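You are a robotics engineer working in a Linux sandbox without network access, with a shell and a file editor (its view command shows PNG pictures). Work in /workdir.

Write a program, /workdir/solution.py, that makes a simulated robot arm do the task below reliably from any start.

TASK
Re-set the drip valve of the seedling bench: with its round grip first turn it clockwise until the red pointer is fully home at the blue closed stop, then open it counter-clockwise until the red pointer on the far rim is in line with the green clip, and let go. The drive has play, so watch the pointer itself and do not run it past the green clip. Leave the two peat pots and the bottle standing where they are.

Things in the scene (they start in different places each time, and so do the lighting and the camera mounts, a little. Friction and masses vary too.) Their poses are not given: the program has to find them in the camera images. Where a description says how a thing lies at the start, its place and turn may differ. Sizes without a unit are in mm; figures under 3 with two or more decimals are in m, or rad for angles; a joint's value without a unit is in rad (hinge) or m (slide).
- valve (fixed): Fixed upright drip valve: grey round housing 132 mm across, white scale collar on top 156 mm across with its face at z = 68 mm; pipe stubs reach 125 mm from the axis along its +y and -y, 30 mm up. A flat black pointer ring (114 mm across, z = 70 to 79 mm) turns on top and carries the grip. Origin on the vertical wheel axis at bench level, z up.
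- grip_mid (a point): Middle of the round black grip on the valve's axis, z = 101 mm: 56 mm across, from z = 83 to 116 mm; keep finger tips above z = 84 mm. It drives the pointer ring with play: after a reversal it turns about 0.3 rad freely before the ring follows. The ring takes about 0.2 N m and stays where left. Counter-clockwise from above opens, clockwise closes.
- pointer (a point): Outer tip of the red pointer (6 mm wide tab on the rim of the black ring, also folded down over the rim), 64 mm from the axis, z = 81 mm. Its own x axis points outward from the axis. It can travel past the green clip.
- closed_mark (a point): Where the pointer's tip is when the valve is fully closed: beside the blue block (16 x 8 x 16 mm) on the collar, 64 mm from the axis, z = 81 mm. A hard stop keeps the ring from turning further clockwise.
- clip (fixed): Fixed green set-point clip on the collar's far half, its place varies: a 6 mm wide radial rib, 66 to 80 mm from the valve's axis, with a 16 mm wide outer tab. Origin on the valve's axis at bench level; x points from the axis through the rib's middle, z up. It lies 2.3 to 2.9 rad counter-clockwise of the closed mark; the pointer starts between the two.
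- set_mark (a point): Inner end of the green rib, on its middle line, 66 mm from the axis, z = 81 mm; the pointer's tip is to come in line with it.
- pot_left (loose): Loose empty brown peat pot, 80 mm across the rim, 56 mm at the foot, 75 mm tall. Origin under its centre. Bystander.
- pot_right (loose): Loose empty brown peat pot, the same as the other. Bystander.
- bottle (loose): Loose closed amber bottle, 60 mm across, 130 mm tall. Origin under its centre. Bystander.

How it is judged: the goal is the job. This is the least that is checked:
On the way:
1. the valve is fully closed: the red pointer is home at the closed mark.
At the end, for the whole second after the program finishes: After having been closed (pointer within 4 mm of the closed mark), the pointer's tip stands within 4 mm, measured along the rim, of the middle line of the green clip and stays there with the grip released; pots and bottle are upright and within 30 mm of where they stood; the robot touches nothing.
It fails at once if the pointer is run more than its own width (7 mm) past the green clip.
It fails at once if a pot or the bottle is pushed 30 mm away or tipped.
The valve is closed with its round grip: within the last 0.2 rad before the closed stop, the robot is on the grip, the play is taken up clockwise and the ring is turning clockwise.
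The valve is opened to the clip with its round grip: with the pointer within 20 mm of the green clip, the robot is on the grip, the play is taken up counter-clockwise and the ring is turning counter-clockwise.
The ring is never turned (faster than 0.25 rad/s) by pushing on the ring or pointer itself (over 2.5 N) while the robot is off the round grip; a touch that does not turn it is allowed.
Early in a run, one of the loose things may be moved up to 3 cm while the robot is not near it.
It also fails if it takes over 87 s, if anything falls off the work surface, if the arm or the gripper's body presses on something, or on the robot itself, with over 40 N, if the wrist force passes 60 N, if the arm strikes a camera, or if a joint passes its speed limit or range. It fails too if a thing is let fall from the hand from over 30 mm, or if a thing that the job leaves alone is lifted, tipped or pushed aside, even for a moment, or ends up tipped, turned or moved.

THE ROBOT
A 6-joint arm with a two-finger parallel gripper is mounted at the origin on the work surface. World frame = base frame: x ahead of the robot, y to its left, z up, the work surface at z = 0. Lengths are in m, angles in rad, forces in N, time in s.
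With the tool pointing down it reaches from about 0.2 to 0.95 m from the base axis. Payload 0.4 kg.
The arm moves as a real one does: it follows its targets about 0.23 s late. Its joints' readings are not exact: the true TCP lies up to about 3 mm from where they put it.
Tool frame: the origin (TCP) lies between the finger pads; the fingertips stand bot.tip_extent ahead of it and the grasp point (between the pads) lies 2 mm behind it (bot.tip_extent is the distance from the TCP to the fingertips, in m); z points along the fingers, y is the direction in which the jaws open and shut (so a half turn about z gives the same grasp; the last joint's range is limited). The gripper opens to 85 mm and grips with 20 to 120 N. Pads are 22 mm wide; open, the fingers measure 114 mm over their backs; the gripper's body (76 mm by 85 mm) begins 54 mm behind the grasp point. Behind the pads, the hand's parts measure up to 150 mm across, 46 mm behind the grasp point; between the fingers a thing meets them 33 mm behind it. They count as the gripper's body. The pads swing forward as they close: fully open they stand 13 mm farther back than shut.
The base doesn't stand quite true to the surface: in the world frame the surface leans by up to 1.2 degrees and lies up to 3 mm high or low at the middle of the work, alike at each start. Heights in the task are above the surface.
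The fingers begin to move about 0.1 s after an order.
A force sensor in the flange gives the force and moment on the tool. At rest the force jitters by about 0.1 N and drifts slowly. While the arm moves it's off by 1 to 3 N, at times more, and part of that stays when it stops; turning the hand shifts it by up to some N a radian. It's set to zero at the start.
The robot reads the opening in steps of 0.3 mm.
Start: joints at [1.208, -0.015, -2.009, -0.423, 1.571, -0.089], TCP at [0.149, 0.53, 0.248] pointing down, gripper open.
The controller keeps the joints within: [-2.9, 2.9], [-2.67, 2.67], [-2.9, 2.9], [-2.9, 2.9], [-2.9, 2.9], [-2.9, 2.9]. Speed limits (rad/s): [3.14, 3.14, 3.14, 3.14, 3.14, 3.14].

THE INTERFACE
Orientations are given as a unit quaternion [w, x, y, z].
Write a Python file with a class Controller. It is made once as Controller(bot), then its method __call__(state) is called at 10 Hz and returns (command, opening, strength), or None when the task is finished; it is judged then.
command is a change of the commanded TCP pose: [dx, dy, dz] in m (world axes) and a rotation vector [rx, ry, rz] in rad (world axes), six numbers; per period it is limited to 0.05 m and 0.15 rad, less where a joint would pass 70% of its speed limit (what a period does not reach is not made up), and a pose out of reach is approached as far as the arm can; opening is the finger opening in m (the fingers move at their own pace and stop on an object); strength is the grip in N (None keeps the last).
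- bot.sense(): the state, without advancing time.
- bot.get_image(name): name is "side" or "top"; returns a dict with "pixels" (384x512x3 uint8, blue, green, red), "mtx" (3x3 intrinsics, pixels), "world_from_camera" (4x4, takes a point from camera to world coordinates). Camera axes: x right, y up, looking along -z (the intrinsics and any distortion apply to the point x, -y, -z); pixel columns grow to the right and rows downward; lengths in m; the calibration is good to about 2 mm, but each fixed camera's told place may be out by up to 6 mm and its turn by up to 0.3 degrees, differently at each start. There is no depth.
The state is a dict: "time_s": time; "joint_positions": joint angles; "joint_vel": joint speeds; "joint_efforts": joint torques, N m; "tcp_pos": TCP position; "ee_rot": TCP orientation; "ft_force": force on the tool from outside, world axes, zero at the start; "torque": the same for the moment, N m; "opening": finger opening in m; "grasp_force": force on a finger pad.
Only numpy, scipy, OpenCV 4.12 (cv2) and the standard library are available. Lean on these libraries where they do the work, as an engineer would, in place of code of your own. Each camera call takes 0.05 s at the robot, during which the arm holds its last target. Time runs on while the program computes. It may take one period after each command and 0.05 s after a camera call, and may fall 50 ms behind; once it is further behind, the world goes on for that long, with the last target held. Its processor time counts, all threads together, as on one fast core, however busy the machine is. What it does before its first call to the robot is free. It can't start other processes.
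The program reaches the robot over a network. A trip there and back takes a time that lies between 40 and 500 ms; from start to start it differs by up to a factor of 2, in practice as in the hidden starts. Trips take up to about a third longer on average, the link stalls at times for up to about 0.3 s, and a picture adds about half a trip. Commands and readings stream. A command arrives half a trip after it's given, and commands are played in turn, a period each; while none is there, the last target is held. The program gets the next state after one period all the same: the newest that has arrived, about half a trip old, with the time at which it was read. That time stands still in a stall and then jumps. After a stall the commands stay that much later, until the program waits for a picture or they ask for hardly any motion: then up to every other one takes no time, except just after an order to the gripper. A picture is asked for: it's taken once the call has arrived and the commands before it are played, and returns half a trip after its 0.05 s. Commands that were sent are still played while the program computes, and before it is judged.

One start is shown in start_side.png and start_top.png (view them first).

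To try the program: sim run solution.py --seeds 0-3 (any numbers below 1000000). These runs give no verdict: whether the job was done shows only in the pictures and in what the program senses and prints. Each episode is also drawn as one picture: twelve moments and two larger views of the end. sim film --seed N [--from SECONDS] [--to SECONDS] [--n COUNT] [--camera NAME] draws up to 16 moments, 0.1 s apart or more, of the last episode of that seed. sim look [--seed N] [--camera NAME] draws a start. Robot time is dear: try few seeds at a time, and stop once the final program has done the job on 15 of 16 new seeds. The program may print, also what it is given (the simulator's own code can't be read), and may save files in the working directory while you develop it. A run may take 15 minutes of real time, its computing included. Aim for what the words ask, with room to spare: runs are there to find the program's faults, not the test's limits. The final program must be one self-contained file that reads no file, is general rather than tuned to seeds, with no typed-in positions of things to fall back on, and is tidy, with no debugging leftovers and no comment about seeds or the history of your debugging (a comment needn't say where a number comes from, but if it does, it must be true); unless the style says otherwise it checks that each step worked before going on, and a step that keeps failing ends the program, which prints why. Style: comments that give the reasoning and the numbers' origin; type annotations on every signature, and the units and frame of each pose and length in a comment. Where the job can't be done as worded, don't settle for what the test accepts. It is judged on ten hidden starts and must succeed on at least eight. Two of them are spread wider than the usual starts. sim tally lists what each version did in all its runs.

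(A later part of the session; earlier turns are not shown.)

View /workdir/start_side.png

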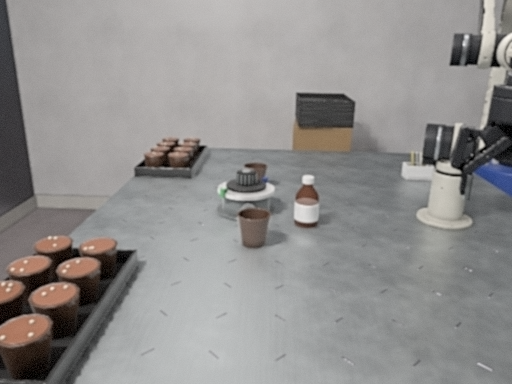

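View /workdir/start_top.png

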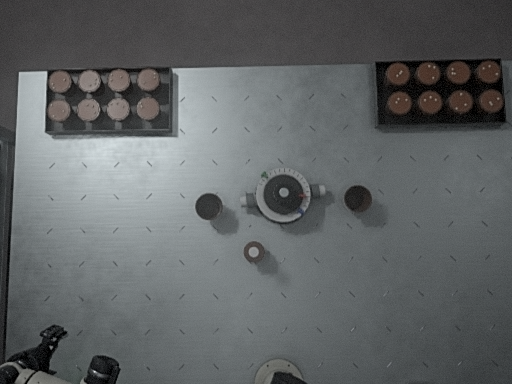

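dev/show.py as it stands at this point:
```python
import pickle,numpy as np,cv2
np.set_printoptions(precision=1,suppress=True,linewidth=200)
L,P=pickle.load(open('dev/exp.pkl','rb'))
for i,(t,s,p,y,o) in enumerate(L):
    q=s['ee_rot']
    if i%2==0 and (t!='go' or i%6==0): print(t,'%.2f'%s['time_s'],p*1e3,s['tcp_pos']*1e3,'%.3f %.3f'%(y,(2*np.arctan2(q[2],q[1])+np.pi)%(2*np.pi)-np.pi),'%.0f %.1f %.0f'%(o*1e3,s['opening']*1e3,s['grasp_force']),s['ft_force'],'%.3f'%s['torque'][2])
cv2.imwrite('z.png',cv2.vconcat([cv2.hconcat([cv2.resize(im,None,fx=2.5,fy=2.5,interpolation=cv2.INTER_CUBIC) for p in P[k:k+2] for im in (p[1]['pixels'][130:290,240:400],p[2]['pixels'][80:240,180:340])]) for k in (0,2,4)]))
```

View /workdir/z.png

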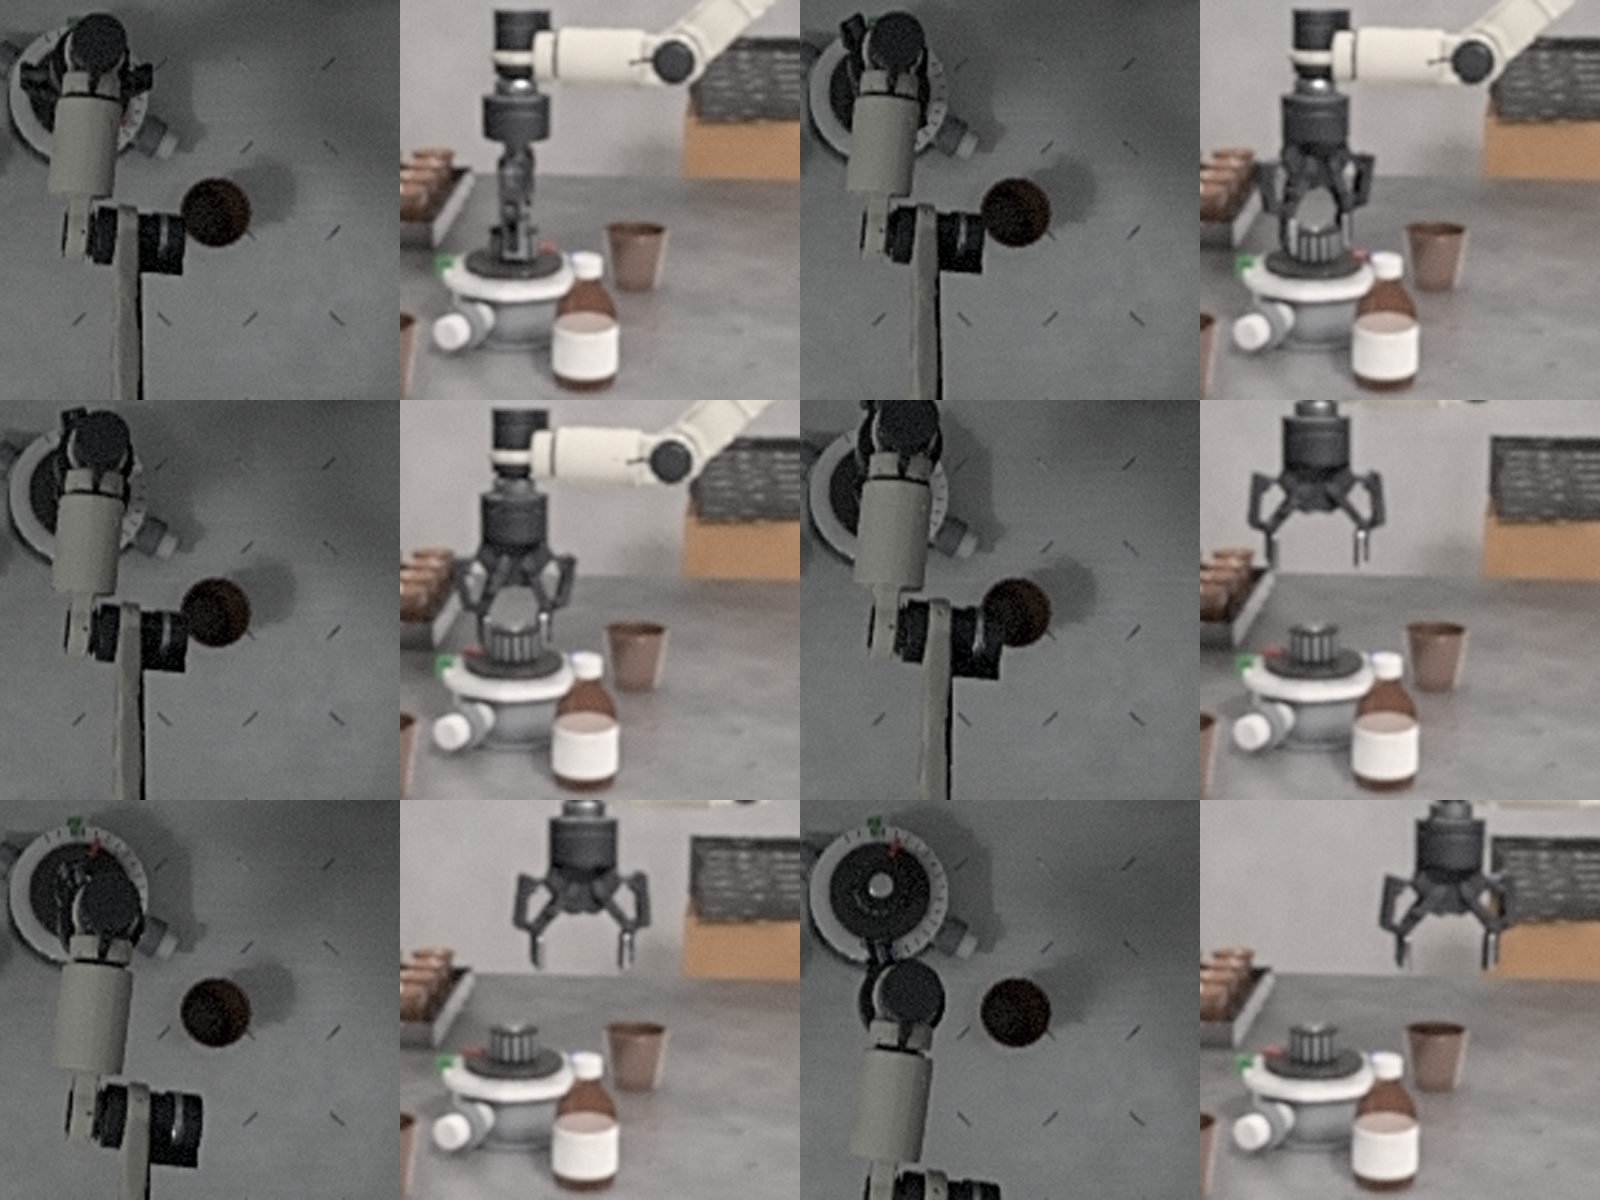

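```bash
cd /workdir; cat > solution.py <<'E'
"""Re-set the drip valve: close it to the stop, then open it to the green clip.

1. The top camera finds the valve's axis and the bearings of pointer, block and clip.
2. The camera's told pose can misplace the axis by over 10 mm, and the arm is stiff, so
   two light pinches at right angles centre the hand on the grip before it turns.
3. The wrist torque shows where the play ends and where the closed stop is.
4. The wrist hides the pointer from above, so after each turn the hand lets go and swings
   aside, and the camera reads the pointer. The clip is approached from below in two turns.

Units are m, rad, N, N m and s. Positions are in the world (base) frame. Bearings and the
hand's yaw are angles about world z from world x, counter-clockwise from above positive.
"""

from collections.abc import Generator, Iterator
from dataclasses import dataclass
from typing import Any

import cv2
import numpy as np
from numpy.typing import ArrayLike, NDArray
from scipy.ndimage import gaussian_filter1d
from scipy.optimize import least_squares
from scipy.spatial.transform import Rotation

Array = NDArray[np.floating]
Steps = Iterator[Array]  # one change of the commanded TCP pose per period

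PERIOD = 0.1  # s
TIME_LIMIT = 87.0  # s

# The valve, from the task's description (m; heights above the bench).
GRIP_DIAMETER = 0.056
GRIP_TOP_Z = 0.116
LOWEST_TIP_Z = 0.084
RING_RADIUS = 0.057
RING_MID_Z = 0.075  # the ring's outline mixes its top (79 mm) and bottom (70 mm) edges
COLLAR_RADIUS = 0.078
MARK_Z = 0.080  # just under the marks' tops (81 mm), as their sides show a little too
TIP_RADIUS = 0.064
BLOCK_TO_CLOSED = 0.007 / TIP_RADIUS  # rad: half the block (8 mm) and half the pointer (6 mm)
MAX_PLAY = 0.40  # rad: the stated 0.3 and a third more

# Heights (m, world z).
HEIGHT_DOUBT = 0.010  # bench 3 mm, its lean about 4 mm, joint readings 3 mm
TRAVEL_Z = 0.175  # TCP: the fingertips pass 28 mm above the 130 mm bottle

# Hand.
OPEN = 0.085  # m
PINCH_STRENGTH = 20.0  # N, the least the gripper gives
TURN_STRENGTH = 40.0  # N: the pads were measured to slip at 1.5 N m, 7 times the ring's need
MAX_TWIST = 2.4  # rad of yaw either side of the arm's heading; the last joint has 2.9

# Loads, each as a change from a reading taken just before with the fingers free.
TOUCH_FORCE = 4.0  # N: above the 1 to 3 N that motion puts on the sensor
JAM_FORCE = 40.0  # N: well before the wrist's 60 N
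DRIVE_TORQUE = 0.11  # N m: between free play (0.04 measured) and the ring's 0.2
STOP_TORQUE = 0.55  # N m: between the ring's 0.2 and the pads' slip

# Aims and tolerances (rad); the task allows 4 mm at the tip, which is 0.0625 rad.
STOP_SHORT = 0.06  # the last of the way to the closed stop is crept
CLIP_SHORT = 0.15  # the long, unwatched turn ends this far before the clip
CLOSED_TOLERANCE = 0.045
CLIP_TOLERANCE = 0.025
TRIM_TIME = 16.0  # s to allow for one more grip, short turn and look


class StepFailed(Exception):
    """A step's check did not pass; the message says why."""


def wrap(angle: ArrayLike) -> Array:
    """The same angle (rad) within [-pi, pi)."""
    return (np.asarray(angle) + np.pi) % (2 * np.pi) - np.pi


def bearing(point: Array) -> float:
    """Bearing (rad) of a world point (m) as seen from the robot's base."""
    return float(np.arctan2(point[1], point[0]))


# ---------------------------------------------------------------------------- vision


@dataclass(frozen=True)
class Mark:
    """A coloured mark: its BGR channel and the radii (m from the axis) where it shows."""

    name: str
    channel: int
    inner: float
    outer: float


# The pointer is read over the black ring only, so block and clip cannot bleed into it.
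POINTER = Mark("red pointer", 2, 0.047, 0.060)
CLIP = Mark("green clip", 1, 0.067, 0.084)
BLOCK = Mark("blue block", 0, 0.062, 0.076)


class TopView:
    """A picture from the top camera that is sampled at world points."""

    def __init__(self, bot: Any) -> None:
        shots = [bot.get_image("top") for _ in range(2)]  # averaged against sensor noise
        self.pixels = np.mean([shot["pixels"] for shot in shots], axis=0, dtype=np.float32)
        self.mtx = shots[0]["mtx"]
        self.camera = shots[0]["world_from_camera"]

    def sample(self, x: Array, y: Array, z: float) -> Array:
        """BGR colours seen at a grid of world points (m)."""
        points = np.stack(np.broadcast_arrays(x, y, z), axis=-1)
        in_camera = (points - self.camera[:3, 3]) @ self.camera[:3, :3]
        rays = (in_camera * [1, -1, -1]) @ self.mtx.T
        where = (rays[..., :2] / rays[..., 2:]).astype(np.float32)
        return cv2.remap(self.pixels, where, None, cv2.INTER_CUBIC,
                         borderMode=cv2.BORDER_REPLICATE)

    def polar(self, axis: Array, radii: Array, angles: Array, z: float) -> Array:
        """Colours [radius (m), bearing (rad)] around axis (world x, y; m) at height z (m)."""
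        return self.sample(axis[0] + np.outer(radii, np.cos(angles)),
                           axis[1] + np.outer(radii, np.sin(angles)), z)

    def find_axis(self) -> Array:
        """The valve's axis (world x, y; m): the centre of a black ring on a white collar."""
        cell = 0.003  # m, about one pixel
        xs, ys = np.arange(0.15, 0.98, cell), np.arange(-0.6, 0.6, cell)  # the bench ahead
        # The logarithm makes the pattern look alike in shade and in glare.
        plan = np.log(self.sample(xs[None], ys[:, None], RING_MID_Z).mean(axis=2).clip(0) + 10)
        half = round(COLLAR_RADIUS / cell)
        offsets = np.arange(-half, half + 1) * cell
        radius = np.hypot(*np.meshgrid(offsets, offsets))
        pattern = (radius > RING_RADIUS).astype(np.float32)
        mask = (radius > GRIP_DIAMETER / 2) & (radius < COLLAR_RADIUS - cell)
        match = cv2.matchTemplate(plan, pattern, cv2.TM_CCOEFF_NORMED,
                                  mask=mask.astype(np.float32))
        _, score, _, (col, row) = cv2.minMaxLoc(np.nan_to_num(match, posinf=0, neginf=0))
        if score < 0.7:  # measured: about 0.9 on the valve, under 0.6 on anything else
            raise StepFailed(f"the valve is not in sight (best match {score:.2f})")
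        axis = np.array([xs[col + half], ys[row + half]])

        # Below a pixel: fit a circle to the ring's edge; the marks on it are outliers.
        radii = RING_RADIUS + np.arange(-0.008, 0.008, 0.00025)
        angles = np.linspace(-np.pi, np.pi, 120, endpoint=False)
        for _ in range(2):
            grey = self.polar(axis, radii, angles, RING_MID_Z).mean(axis=2)
            edge = radii[gaussian_filter1d(grey, 4, axis=0, order=1).argmax(axis=0)]
            rim = axis + edge[:, None] * np.c_[np.cos(angles), np.sin(angles)]
            axis = least_squares(lambda c: np.linalg.norm(rim - c[:2], axis=1) - c[2],
                                 [*axis, RING_RADIUS], loss="cauchy", f_scale=0.0005).x[:2]
        return axis

    def find_mark(self, axis: Array, mark: Mark) -> float:
        """Bearing (rad) of a mark about axis (world x, y; m): the centroid of its colour."""
        angles = np.linspace(-np.pi, np.pi, 720, endpoint=False)
        radii = np.arange(mark.inner, mark.outer, 0.001)
        colour = self.polar(axis, radii, angles, MARK_Z).mean(axis=0)
        excess = colour[:, mark.channel] - np.delete(colour, mark.channel, axis=1).mean(axis=1)
        excess = gaussian_filter1d(excess - np.median(excess), 4, mode="wrap")
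        peak = excess.argmax()
        offset = wrap(angles - angles[peak])
        near = np.abs(offset) < 0.3
        # Measured: marks stand out by 9 grey levels or more, the rest of the circle by 1.
        if excess[peak] < max(3.0, 2 * excess[~near].max()):
            raise StepFailed(f"the {mark.name} is not in sight")
        weight = (excess - 0.3 * excess[peak]).clip(0) * near
        return float(angles[peak] + np.average(offset, weights=weight))


# ---------------------------------------------------------------------------- motion


class Arm:
    """Motions of the downward-pointing hand, as generators of one command per period."""

    def __init__(self, state: dict[str, Any]) -> None:
        self.state = state
        self.target = np.array(state["tcp_pos"])  # commanded TCP (world, m)
        tool_x = self.tool_x()
        self.yaw = bearing(tool_x)  # commanded bearing of the tool's x axis (rad, unwrapped)
        self.opening = OPEN  # commanded, m
        self.strength = PINCH_STRENGTH  # N

    def tool_x(self) -> Array:
        """The tool's measured x axis as a world unit vector."""
        return Rotation.from_quat(np.roll(self.state["ee_rot"], -1)).apply([1, 0, 0])

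    def measured_yaw(self) -> float:
        """The hand's measured yaw (rad), unwrapped like the commanded one."""
        return self.yaw + float(wrap(bearing(self.tool_x()) - self.yaw))

    def jaw_axis(self) -> Array:
        """Horizontal world unit vector (x, y) along which the jaws shut."""
        return np.array([np.sin(self.yaw), -np.cos(self.yaw)])

    def step(self, shift: ArrayLike = (0.0, 0.0, 0.0), turn: float = 0.0) -> Array:
        """The command for a shift (world, m) and a turn about z (rad); none holds still."""
        self.target = self.target + shift
        self.yaw += turn
        return np.r_[shift, 0.0, 0.0, turn]

    def move(self, goal: ArrayLike, yaw: float, speed: float = 0.35, spin: float = 1.2) -> Steps:
        """Go straight to goal (world, m) and yaw (rad), peaking at speed (m/s) or spin (rad/s).

        The defaults are within the limits per period, so no part of a command is lost.
        """
        shift, turn = np.asarray(goal) - self.target, yaw - self.yaw
        duration = np.pi / 2 * max(np.linalg.norm(shift) / speed, abs(turn) / spin)
        count = max(2, int(np.ceil(duration / PERIOD)))
        for share in np.diff(-np.cos(np.linspace(0, np.pi, count + 1))) / 2:
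            yield self.step(shift * share, turn * share)

    def settle(self) -> Steps:
        """Hold until the readings show the arm at rest on its target."""
        for _ in range(30):
            # The 6 mm leave room for the arm's give while it holds the grip.
            if (np.linalg.norm(self.state["tcp_pos"] - self.target) < 0.006
                    and abs(self.measured_yaw() - self.yaw) < 0.012
                    and np.abs(self.state["joint_vel"]).max() < 0.015):
                return
            yield self.step()
        raise StepFailed("the arm does not come to rest on its target")

    def release(self) -> Steps:
        """Open the fingers and wait until they are clear."""
        self.opening = OPEN
        for _ in range(30):
            if self.state["opening"] > OPEN - 0.005:
                return
            yield self.step()
        raise StepFailed("the fingers do not open")

    def mean_load(self) -> Generator[Array, None, tuple[Array, float]]:
        """Hold for three readings; return their mean force (world, N) and z torque (N m)."""
        loads = []
        for _ in range(3):
            yield self.step()
            loads.append([*self.state["ft_force"], self.state["torque"][2]])
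        mean = np.mean(loads, axis=0)
        return mean[:3], float(mean[3])


# ---------------------------------------------------------------------------- the job


class Controller:
    """Runs the job as one generator that is advanced once per period."""

    def __init__(self, bot: Any) -> None:
        self.bot = bot
        self.arm = Arm(bot.sense())
        self.grasp_z = LOWEST_TIP_Z + HEIGHT_DOUBT + bot.tip_extent  # TCP (world z, m)
        self.seen_axis = np.zeros(2)  # the axis as the camera places it (world x, y; m)
        self.axis = np.zeros(2)  # the axis as the arm must aim for it (world x, y; m)
        self.clear_side = 1.0  # +1 or -1: the way to swing the arm out of the picture
        self.closed = 0.0  # bearing of the closed mark about the axis (rad)
        self.clip = 0.0  # the clip, rad counter-clockwise of the closed mark
        self.pointer = 0.0  # the pointer as last seen, likewise
        self.free_force = np.zeros(3)  # sensor reading with the fingers free (world, N)
        self.free_torque = 0.0  # likewise, about z (N m)
        self.job = self.run()

    def __call__(self, state: dict[str, Any]) -> tuple[Array, float, float] | None:
        self.arm.state = state
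        command = next(self.job, None)
        return None if command is None else (command, self.arm.opening, self.arm.strength)

    def run(self) -> Steps:
        """The whole job; if it cannot be done, say why and leave the valve alone."""
        try:
            self.survey()
            yield from self.centre_on_grip()
            yield from self.close_valve()
            yield from self.open_to_clip()
        except StepFailed as failure:
            print(f"Stopped: {failure}.")
            self.arm.opening = OPEN
            for _ in range(6):  # the fingers need about 0.4 s to clear the grip
                yield self.arm.step()
            yield from self.rise()

    # -- looking

    def survey(self) -> None:
        """Find the valve and its marks while the arm is still out of the picture."""
        for tries_left in (2, 1, 0):
            view = TopView(self.bot)
            try:
                self.seen_axis = view.find_axis()
                self.closed = view.find_mark(self.seen_axis, BLOCK) + BLOCK_TO_CLOSED
                self.clip = self.travel_to(view, CLIP)
                self.pointer = self.travel_to(view, POINTER)
                break
            except StepFailed:
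                if not tries_left:
                    raise
        self.axis = self.seen_axis.copy()
        # The lines of sight lean towards the camera, so the arm swings away from it.
        self.clear_side = 1.0 if bearing(self.axis) > bearing(view.camera[:3, 3]) else -1.0

    def travel_to(self, view: TopView, mark: Mark) -> float:
        """The angle (rad) counter-clockwise from the closed mark to a mark."""
        angle = view.find_mark(self.seen_axis, mark) - self.closed
        return np.pi / 2 + float(wrap(angle - np.pi / 2))  # cut where no mark can be

    def read_pointer(self) -> Steps:
        """Let go, swing the arm out of the camera's way and read the pointer."""
        arm = self.arm
        yield from arm.release()
        yield from self.rise()
        over_grip, yaw = arm.target, arm.yaw
        # 0.2 m clears the collar (78 mm) and the hand (75 mm); further if that did not do.
        for distance, last_try in ((0.20, False), (0.30, True)):
            swing = self.clear_side * distance / np.linalg.norm(self.axis)
            # The yaw goes along with the swing, which leaves the last joint where it is.
            yield from arm.move(Rotation.from_euler("z", swing).apply(over_grip), yaw + swing)
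            for _ in range(2):  # the arm follows 0.23 s late
                yield arm.step()
            try:
                self.pointer = self.travel_to(TopView(self.bot), POINTER)
                return
            except StepFailed:
                if last_try:
                    raise

    # -- getting onto the grip

    def rise(self) -> Steps:
        """Go straight up to the travel height."""
        arm = self.arm
        yield from arm.move([*arm.target[:2], max(arm.target[2], TRAVEL_Z)], arm.yaw, speed=0.2)

    def zero_sensor(self) -> Steps:
        """Come to rest and take the sensor's reading as zero: it shifts as the hand turns."""
        yield from self.arm.settle()
        self.free_force, self.free_torque = yield from self.arm.mean_load()

    def force(self) -> Array:
        """Force on the hand since the sensor was last zeroed (world, N)."""
        return self.arm.state["ft_force"] - self.free_force

    def centre_on_grip(self) -> Steps:
        """Put the open fingers around the grip and find its axis by touch."""
        arm = self.arm
        heading = bearing(self.axis)
        yield from arm.move([*self.axis, TRAVEL_Z], heading + np.pi / 2)
        # The jaws clear the grip by 14 mm a side. Should a finger land on it all the
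        # same, 9 mm one way or the other along the jaws sets that right.
        for offset in (0.0, 0.009, -0.009):
            if (yield from self.feel_down(self.axis + offset * arm.jaw_axis())):
                break
        else:
            raise StepFailed("the fingers do not go down around the grip")
        yield from self.pinch()
        yield from arm.move([*self.axis, self.grasp_z], heading)
        yield from self.pinch()

    def feel_down(self, place: Array) -> Generator[Array, None, bool]:
        """Lower the hand slowly at place (world x, y; m); False if a finger lands."""
        arm = self.arm
        # Fully open, the fingertips stand 13 mm farther back than tip_extent.
        start_z = GRIP_TOP_Z + HEIGHT_DOUBT + self.bot.tip_extent - 0.013 + 0.002
        yield from arm.move([*place, start_z], arm.yaw, speed=0.12)
        yield from self.zero_sensor()
        # The first reading was not quite the first target; at rest the two can be matched.
        arm.target = np.array(arm.state["tcp_pos"])
        for _ in range(40):
            if self.force()[2] > TOUCH_FORCE:
                break
            if arm.state["tcp_pos"][2] < self.grasp_z + 0.002:
                return True
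            # 10 mm/s: the arm goes on for about 6 mm before a stop takes effect.
            yield arm.step([0.0, 0.0, max(-0.001, self.grasp_z - arm.target[2])])
        yield from arm.move([*arm.target[:2], start_z], arm.yaw, speed=0.12)
        return False

    def pinch(self) -> Steps:
        """Shut slowly until a pad touches, and correct the axis along the jaws.

        A pad touches when the opening exceeds the grip's diameter by twice the hand's
        offset, and the hand is then pulled towards the axis.
        """
        arm = self.arm
        jaw = arm.jaw_axis()
        yield from self.zero_sensor()
        arm.strength = PINCH_STRENGTH
        for _ in range(60):
            pull = self.force()[:2] @ jaw
            if abs(pull) > TOUCH_FORCE or arm.state["grasp_force"] > TOUCH_FORCE:
                break
            arm.opening = max(arm.opening - 0.001, GRIP_DIAMETER - 0.008)  # 10 mm/s
            yield arm.step()
        else:
            raise StepFailed("there is no grip between the fingers")
        offset = np.sign(pull) * max(arm.state["opening"] - GRIP_DIAMETER, 0.0) / 2
        self.axis = self.axis + jaw * ((arm.state["tcp_pos"][:2] - self.axis) @ jaw + offset)
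        yield from arm.release()

    def take_grip(self, turn: float) -> Steps:
        """Take hold of the grip with room in the wrist for a turn (rad) and the play."""
        arm = self.arm
        heading = bearing(self.axis)
        sweep = turn + np.sign(turn) * MAX_PLAY
        twist = np.clip(arm.yaw - bearing(arm.target),
                        -MAX_TWIST - min(sweep, 0.0), MAX_TWIST - max(sweep, 0.0))
        yield from arm.move([*self.axis, arm.target[2]], heading + twist)
        yield from arm.move([*self.axis, self.grasp_z], arm.yaw, speed=0.12)
        yield from self.zero_sensor()
        arm.opening, arm.strength = GRIP_DIAMETER - 0.015, TURN_STRENGTH
        for _ in range(25):
            yield arm.step()
            if (arm.state["grasp_force"] > 0.7 * TURN_STRENGTH
                    and abs(arm.state["opening"] - GRIP_DIAMETER) < 0.005):
                return
        raise StepFailed("the fingers get no hold on the grip")

    # -- turning

    def resistance(self, direction: float) -> float:
        """Torque (N m) against a turn in direction (+1 or -1); fails on a side load."""
        if np.linalg.norm(self.force()) > JAM_FORCE:
            raise StepFailed("the hand binds on the grip")
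        return -direction * (self.arm.state["torque"][2] - self.free_torque)

    def turn_ring(self, angle: float) -> Steps:
        """Take up the play, then turn the ring by angle (rad) at most.

        The hand is never sent further than angle past the last yaw at which it was felt
        to turn freely, so late or missing readings can only make the turn fall short.
        """
        arm = self.arm
        direction, start = float(np.sign(angle)), arm.yaw
        # The end of the play is resolved to one period's turn: go slower for a fine trim.
        stride = np.clip(0.06 * abs(angle), 0.005, 0.03)  # rad per period
        play, loaded = 0.0, 0
        for _ in range(80):
            loaded = loaded + 1 if self.resistance(direction) > DRIVE_TORQUE else 0
            if loaded == 2:  # two in a row: one could be noise
                break
            if not loaded:
                play = max(play, direction * (arm.measured_yaw() - start))
            if play > MAX_PLAY + stride:
                raise StepFailed("the grip turns without driving the ring")
            room = play + abs(angle) - direction * (arm.yaw - start)
            yield arm.step(turn=direction * min(stride, room))
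        else:
            raise StepFailed("the play is not taken up")
        for command in arm.move(arm.target, start + direction * play + angle, spin=1.0):
            yield command
            if self.resistance(direction) > STOP_TORQUE:
                break
        yield from arm.settle()

    def close_valve(self) -> Steps:
        """Turn clockwise until the stop is felt and the pointer is seen to be home."""
        for _ in range(2):
            yield from self.take_grip(-self.pointer - 0.2)
            if self.pointer > 2 * STOP_SHORT:
                yield from self.turn_ring(STOP_SHORT - self.pointer)
            # At 0.06 rad/s the pads slip only about 1 mm before the halt takes effect.
            for _ in range(70):
                if self.resistance(-1.0) > STOP_TORQUE:
                    break
                yield self.arm.step(turn=-0.006)
            yield from self.read_pointer()
            if abs(self.pointer) < CLOSED_TOLERANCE:
                print(f"Closed: pointer {self.pointer * TIP_RADIUS * 1000:+.1f} mm from home.")
                return
        raise StepFailed(f"the pointer stays {self.pointer:.2f} rad from the closed mark")

    def open_to_clip(self) -> Steps:
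        """Turn counter-clockwise, looking after each turn, until pointer and clip line up."""
        while abs(to_go := self.clip - self.pointer) > CLIP_TOLERANCE:
            if self.arm.state["time_s"] > TIME_LIMIT - TRIM_TIME:
                raise StepFailed(f"time is up with the pointer {to_go:+.3f} rad before the clip")
            # From far off, or from past the clip, first go to a point just before it, so
            # that the last turn is a short counter-clockwise one.
            turn = to_go if 0 < to_go < 2 * CLIP_SHORT else to_go - CLIP_SHORT
            yield from self.take_grip(turn)
            yield from self.turn_ring(turn)
            yield from self.read_pointer()
        print(f"Done: pointer {-to_go * TIP_RADIUS * 1000:+.1f} mm from the clip's middle line.")
E
cat > dev/wrap.txt <<'E'

import pickle, os
_Base=Controller; _TV=TopView; _V=[]
class TopView(_TV):
    def __init__(s,bot):
        super().__init__(bot); _V.append(s)
class Controller(_Base):
    def __init__(s,bot):
        super().__init__(bot); s.log=[]; s.last=None
    def __call__(s,st):
        r=super().__call__(st)
        g=s.job; names=[]
        while g is not None and getattr(g,'gi_frame',None): names.append(g.gi_code.co_name); g=g.gi_yieldfrom
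        s.log.append(('/'.join(names[1:]),dict(st),s.arm.target.copy(),s.arm.yaw,s.arm.opening,s.force().copy(),st['torque'][2]-s.free_torque))
        if s.pointer!=s.last:
            s.last=s.pointer; print('t %.1f ptr %.3f clip %.3f'%(st['time_s'],s.pointer,s.clip),'axis',s.seen_axis.round(3),((s.axis-s.seen_axis)*1e3).round(1))
        if r is None:
            pickle.dump((s.log,[v.__dict__ for v in _V],s.seen_axis,s.closed,s.clip),open('dev/run_%03d_%03d.pkl'%(s.seen_axis[0]*1e3,s.seen_axis[1]*1e3+500),'wb'))
        return r
E
cat > dev/show.py <<'E'
import pickle,sys,numpy as np
np.set_printoptions(precision=1,suppress=True,linewidth=200)
L=pickle.load(open(sys.argv[1],'rb'))[0]; last=None
a,b=(float(x) for x in sys.argv[2:4]) if len(sys.argv)>2 else (-1,-1)
for i,(t,s,p,y,o,f,tq) in enumerate(L):
    q=s['ee_rot']
    if (t!=last and a<0) or a<=s['time_s']<=b: print('%-45s'%t,'%.2f'%s['time_s'],p*1e3,(s['tcp_pos']-p)*1e3,'%.3f %.3f'%(y,(2*np.arctan2(q[2],q[1])+np.pi)%(2*np.pi)-np.pi),'%.0f %.1f %.0f'%(o*1e3,s['opening']*1e3,s['grasp_force']),f,'%.3f'%tq)
    last=t
E
cat > dev/ends.py <<'E'
import sys,pickle,numpy as np,cv2; sys.path.insert(0,'.')
import solution as S
rows=[]
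for f in sys.argv[1:]:
    L,V,c,closed,clip=pickle.load(open(f,'rb')); T=[]
    vs=[]
    for d in V:
        v=S.TopView.__new__(S.TopView); v.__dict__=d; vs.append(v)
    k=np.arange(-.1,.1,.001)
    for v in (vs[:3]+vs[-1:]*4)[:4]:
        im=v.sample(c[0]+k[None],c[1]-k[:,None],.08); T.append((im*220/np.percentile(im,97)).clip(0,255).astype('u1'))
    for v,a in ((vs[min(1,len(vs)-1)],closed),(vs[-1],closed+clip)):
        k=np.arange(-100,100)*.00025; u,w=np.meshgrid(k,.066-k)
        im=v.sample(c[0]+w*np.cos(a)+u*np.sin(a),c[1]+w*np.sin(a)-u*np.cos(a),.08); im=(im*220/np.percentile(im,97)).clip(0,255).astype('u1')
        im[::6,[84,116]]=(0,255,255); T.append(im)
    rows.append(cv2.hconcat(T))
    ph={}
    for t,s,p,y,o,F,tq in L:
        n=[x for x in ('feel_down','pinch','take_grip','turn_ring','close_valve') if x in t]
        if n and 'move' not in t.replace('turn_ring/move','') and 'zero' not in t and 'read' not in t: ph[n[0]]=max(ph.get(n[0],0),round(float(np.linalg.norm(F))))
    print(f,ph,'maxJ6 %.2f'%max(abs(l[1]['joint_positions'][5]) for l in L),'stop Nm %.2f'%max(l[6] for l in L))
cv2.imwrite('z.png',cv2.vconcat(rows))
E
cat solution.py dev/wrap.txt > trial.py; sim run trial.py --seeds 0-2; python3 dev/ends.py dev/run_*; python3 dev/show.py dev/run_610*
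```

View /workdir/z.png

```text
seed 0: ran (49.73 s)
  peaks (forces smoothed over 0.04 s; joint_speed as a share of its limit): {'wrist_N': 29.14, 'joint_speed': 0.36}
  printed:
    t 0.0 ptr 0.678 clip 2.966 axis [ 0.611 -0.018] [0. 0.]
    Closed: pointer +0.1 mm from home.
    t 26.5 ptr 0.001 clip 2.966 axis [ 0.611 -0.018] [-4.4  1.2]
    t 39.6 ptr 2.798 clip 2.966 axis [ 0.611 -0.018] [-4.4  1.2]
    Done: pointer -0.2 mm from the clip's middle line.
    t 47.6 ptr 2.963 clip 2.966 axis [ 0.611 -0.018] [-4.4  1.2]
seed 1: ran (46.46 s)
  peaks (forces smoothed over 0.04 s; joint_speed as a share of its limit): {'wrist_N': 17.03, 'joint_speed': 0.36}
  printed:
    t 0.0 ptr 0.620 clip 2.788 axis [0.544 0.234] [0. 0.]
    Closed: pointer +0.5 mm from home.
    t 24.5 ptr 0.008 clip 2.788 axis [0.544 0.234] [ 4.3 -6.6]
    t 36.6 ptr 2.629 clip 2.788 axis [0.544 0.234] [ 4.3 -6.6]
    Done: pointer -0.2 mm from the clip's middle line.
    t 44.4 ptr 2.784 clip 2.788 axis [0.544 0.234] [ 4.3 -6.6]
seed 2: ran (47.78 s)
  peaks (forces smoothed over 0.04 s; joint_speed as a share of its limit): {'wrist_N': 34.9, 'joint_speed': 0.36}
  printed:
    t 0.0 ptr 0.748 clip 2.591 axis [0.628 0.02 ] [0. 0.]
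    Closed: pointer +0.6 mm from home.
    t 25.5 ptr 0.009 clip 2.591 axis [0.628 0.02 ] [-6.6  1.3]
    t 37.7 ptr 2.422 clip 2.591 axis [0.628 0.02 ] [-6.6  1.3]
    Done: pointer -0.7 mm from the clip's middle line.
    t 45.7 ptr 2.580 clip 2.591 axis [0.628 0.02 ] [-6.6  1.3]
seed 0 drawn, picture: /workdir/pics/film_8_0.png
seed 1 drawn, picture: /workdir/pics/film_8_1.png
seed 2 drawn, picture: /workdir/pics/film_8_2.png
3 run
dev/run_543_733.pkl {'feel_down': 1, 'pinch': 8, 'take_grip': 0, 'turn_ring': 16, 'close_valve': 13} maxJ6 2.19 stop Nm 1.05
dev/run_610_482.pkl {'feel_down': 1, 'pinch': 29, 'take_grip': 0, 'turn_ring': 32, 'close_valve': 11} maxJ6 2.31 stop Nm 1.55
dev/run_628_519.pkl {'feel_down': 1, 'pinch': 34, 'take_grip': 1, 'turn_ring': 22, 'close_valve': 9} maxJ6 2.08 stop Nm 1.42
centre_on_grip/move                           0.00 [149.5 527.5 247.4] [-1.   1.2  0.2] 1.298 1.297 85 85.5 0 [0. 0. 0.] 0.001
centre_on_grip/feel_down/move                 3.92 [610.7 -18.  172.1] [-23.2  24.9   7.2] 1.541 1.527 85 84.9 0 [-1.8  0.6 -0.8] -0.004
centre_on_grip/feel_down/zero_sensor/settle   4.53 [610.7 -18.  132. ] [ 2.   1.2 35.5] 1.541 1.542 85 84.9 0 [-1.7  0.4  0.9] 0.007
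centre_on_grip/feel_down/zero_sensor/mean_load 5.22 [610.7 -18.  132. ] [0.4 0.8 1.2] 1.541 1.541 85 84.9 0 [-2.2  0.   0.2] 0.010
centre_on_grip/feel_down                      5.53 [611.  -17.2 131.8] [0. 0. 1.] 1.541 1.541 85 84.9 0 [-0.  -0.1  0. ] 0.000
centre_on_grip/pinch/zero_sensor/settle       8.03 [611.  -17.2 111. ] [-0.1  0.   1.1] 1.541 1.541 85 84.9 0 [ 0.4  0.3 -0. ] -0.010
centre_on_grip/pinch/zero_sensor/mean_load    8.12 [611.  -17.2 111. ] [-0.1  0.   0.5] 1.541 1.541 85 84.9 0 [0.4 0.6 0.1] 0.002
centre_on_grip/pinch                          8.43 [611.  -17.2 111. ] [-0. -0. -0.] 1.541 1.541 84 84.9 0 [ 0.  0. -0.] 0.006
centre_on_grip/pinch/release                  10.72 [611.  -17.2 111. ] [-0.2 -0.1 -0.2] 1.541 1.538 85 65.0 2 [-4.3 -0.3  4.3] 0.015
centre_on_grip/move                           11.22 [611.  -17.2 111. ] [-0.9 -0.  -0.9] 1.533 1.538 85 84.2 0 [-0.6  0.3 -1. ] 0.006
centre_on_grip/pinch/zero_sensor/settle       13.32 [606.3 -17.8 111. ] [ 0.9  0.1 -2. ] -0.029 0.143 85 84.9 0 [ 7.2 -6.  -0.3] -0.047
centre_on_grip/pinch/zero_sensor/mean_load    14.03 [606.3 -17.8 111. ] [ 0.   0.  -0.3] -0.029 -0.029 85 84.9 0 [ 7.4 -6.5 -0.4] -0.070
centre_on_grip/pinch                          14.32 [606.3 -17.8 111. ] [-0.   0.  -0.1] -0.029 -0.030 84 84.9 0 [ 0.1 -0.1 -0. ] 0.005
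centre_on_grip/pinch/release                  17.62 [606.3 -17.8 111. ] [0.2 1.  0.1] -0.029 -0.030 85 55.2 9 [-1.9 -0.1  0.8] -0.005
close_valve/take_grip/move                    18.23 [606.3 -17.3 111. ] [-0.1 -0.6  0.1] -0.029 -0.029 85 84.4 0 [ 0.  -0.8 -0. ] -0.005
close_valve/take_grip/zero_sensor/mean_load   18.62 [606.4 -16.8 111. ] [-0.2 -1.1  0. ] -0.028 -0.029 85 84.9 0 [-0.  -0.7 -0.5] 0.000
close_valve/take_grip                         18.93 [606.4 -16.8 111. ] [-0.1 -1.   0.1] -0.028 -0.029 41 84.9 0 [ 0.2 -0.2  0.1] -0.003
close_valve/turn_ring                         19.52 [606.4 -16.8 111. ] [0.  0.  0.4] -0.058 -0.028 41 54.4 42 [-4.6  0.5  7. ] -0.003
close_valve/turn_ring/settle                  21.32 [606.4 -16.8 111. ] [ 0.  -0.   0.4] -0.765 -0.459 41 54.2 42 [-4.8 -3.3  5.6] 0.220
close_valve                                   22.12 [606.4 -16.8 111. ] [-0.  -0.1  0.4] -0.771 -0.757 41 54.2 42 [-6.  -5.5  5.6] 0.162
close_valve/read_pointer/release              24.22 [606.4 -16.8 111. ] [-0.  -0.1  0.4] -0.891 -0.852 85 54.2 42 [-5.8 -6.4  5.2] 0.640
close_valve/read_pointer/rise/move            24.82 [606.4 -16.8 115.3] [-0.1 -0.2 -4. ] -0.891 -0.892 85 84.4 0 [-2.2 -7.2 -0.3] -0.046
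close_valve/read_pointer/move                 25.43 [605.2 -22.7 175. ] [ -0.5   6.1 -56.8] -0.901 -0.891 85 84.9 0 [-2.3 -5.4 -1.3] -0.054
close_valve/read_pointer                      26.32 [ 568.3 -212.2  175. ] [ 24.2 107.5   1.9] -1.221 -1.039 85 84.9 0 [-3.1 -6.  -0.1] -0.049
open_to_clip/take_grip/move                   26.52 [ 569.4 -206.3  175. ] [ 8.8 40.4  1.6] -1.211 -1.141 85 84.9 0 [-3.5 -5.3 -0.8] -0.059
open_to_clip/take_grip/zero_sensor/settle     29.18 [606.4 -16.8 111. ] [ 0.6 -2.1 31. ] -0.891 -0.894 85 84.9 0 [-1.9 -5.8 -0. ] -0.064
open_to_clip/take_grip/zero_sensor/mean_load  29.78 [606.4 -16.8 111. ] [ 0.1 -0.   0.6] -0.891 -0.891 85 84.9 0 [-2.2 -5.   0.2] -0.034
open_to_clip/take_grip                        30.08 [606.4 -16.8 111. ] [0.  0.1 0.1] -0.891 -0.891 41 84.9 0 [-0.  -0.2 -0. ] 0.003
open_to_clip/turn_ring                        30.78 [606.4 -16.8 111. ] [-0.  -0.2  0.3] -0.861 -0.891 41 54.4 42 [-11.1   0.5   7.8] -0.024
open_to_clip/turn_ring/settle                 36.58 [606.4 -16.8 111. ] [-0.3  0.1  0.1] 2.198 2.063 41 54.4 42 [-24.5  12.6  16.6] -0.132
open_to_clip/read_pointer/release             37.28 [606.4 -16.8 111. ] [-0.3  0.1  0.1] 2.198 2.193 85 54.4 42 [-25.4  11.5  16.1] -0.116
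open_to_clip/read_pointer/rise/move           37.88 [606.4 -16.8 115.3] [-0.4  0.1 -4.8] 2.198 2.198 85 84.7 0 [-10.6   9.4   0.6] 0.108
open_to_clip/read_pointer/move                38.48 [605.2 -22.7 175. ] [ -0.6   6.2 -56.9] 2.188 2.198 85 84.9 0 [-10.   10.6  -0.9] 0.102
open_to_clip/read_pointer                     39.38 [ 568.3 -212.2  175. ] [ 23.8 105.1   1.9] 1.868 2.046 85 84.9 0 [-8.9 11.4  0.2] 0.105
open_to_clip/take_grip/move                   39.58 [ 569.4 -206.3  175. ] [ 8.9 40.6  1.6] 1.866 1.948 85 84.9 0 [-8.8 12.  -0.4] 0.115
open_to_clip/take_grip/zero_sensor/settle     42.17 [606.4 -16.8 111. ] [ 0.5 -2.  30.1] 1.804 1.801 85 84.9 0 [-7.2 11.4 -0.1] 0.119
open_to_clip/take_grip/zero_sensor/mean_load  42.77 [606.4 -16.8 111. ] [ 0.1 -0.   0.6] 1.804 1.804 85 84.9 0 [-7.1 11.9  0. ] 0.116
open_to_clip/take_grip                        43.07 [606.4 -16.8 111. ] [0.  0.1 0. ] 1.804 1.804 41 84.9 0 [-0.1 -0.1 -0. ] -0.003
open_to_clip/turn_ring                        43.67 [606.4 -16.8 111. ] [-0.2 -0.1  0.2] 1.814 1.805 41 54.2 40 [-13.1   0.2  13.3] -0.010
open_to_clip/turn_ring/settle                 44.47 [606.4 -16.8 111. ] [-0.2 -0.1  0.1] 1.975 1.837 41 54.2 41 [-13.5   0.4  13.2] -0.218
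open_to_clip/read_pointer/release             45.27 [606.4 -16.8 111. ] [-0.2 -0.1  0.2] 1.975 1.971 85 54.2 41 [-14.3  -0.3  13.4] -0.208
open_to_clip/read_pointer/rise/move           45.86 [606.4 -16.8 115.3] [-0.2  0.2 -4.6] 1.975 1.977 85 84.7 0 [-1.4 -0.4  0.1] -0.003
open_to_clip/read_pointer/move                46.47 [605.2 -22.7 175. ] [ -0.6   6.2 -54.4] 1.965 1.975 85 84.9 0 [-0.5 -0.3 -1.9] 0.003
open_to_clip/read_pointer                     47.37 [ 568.3 -212.2  175. ] [22.8 99.9  2. ] 1.645 1.813 85 84.9 0 [ 1.1 -0.2 -0.4] 0.009
                                              47.56 [ 568.3 -212.2  175. ] [ 9.  42.3  1.6] 1.645 1.717 85 84.9 0 [ 0.6  0.  -0.8] -0.008
```

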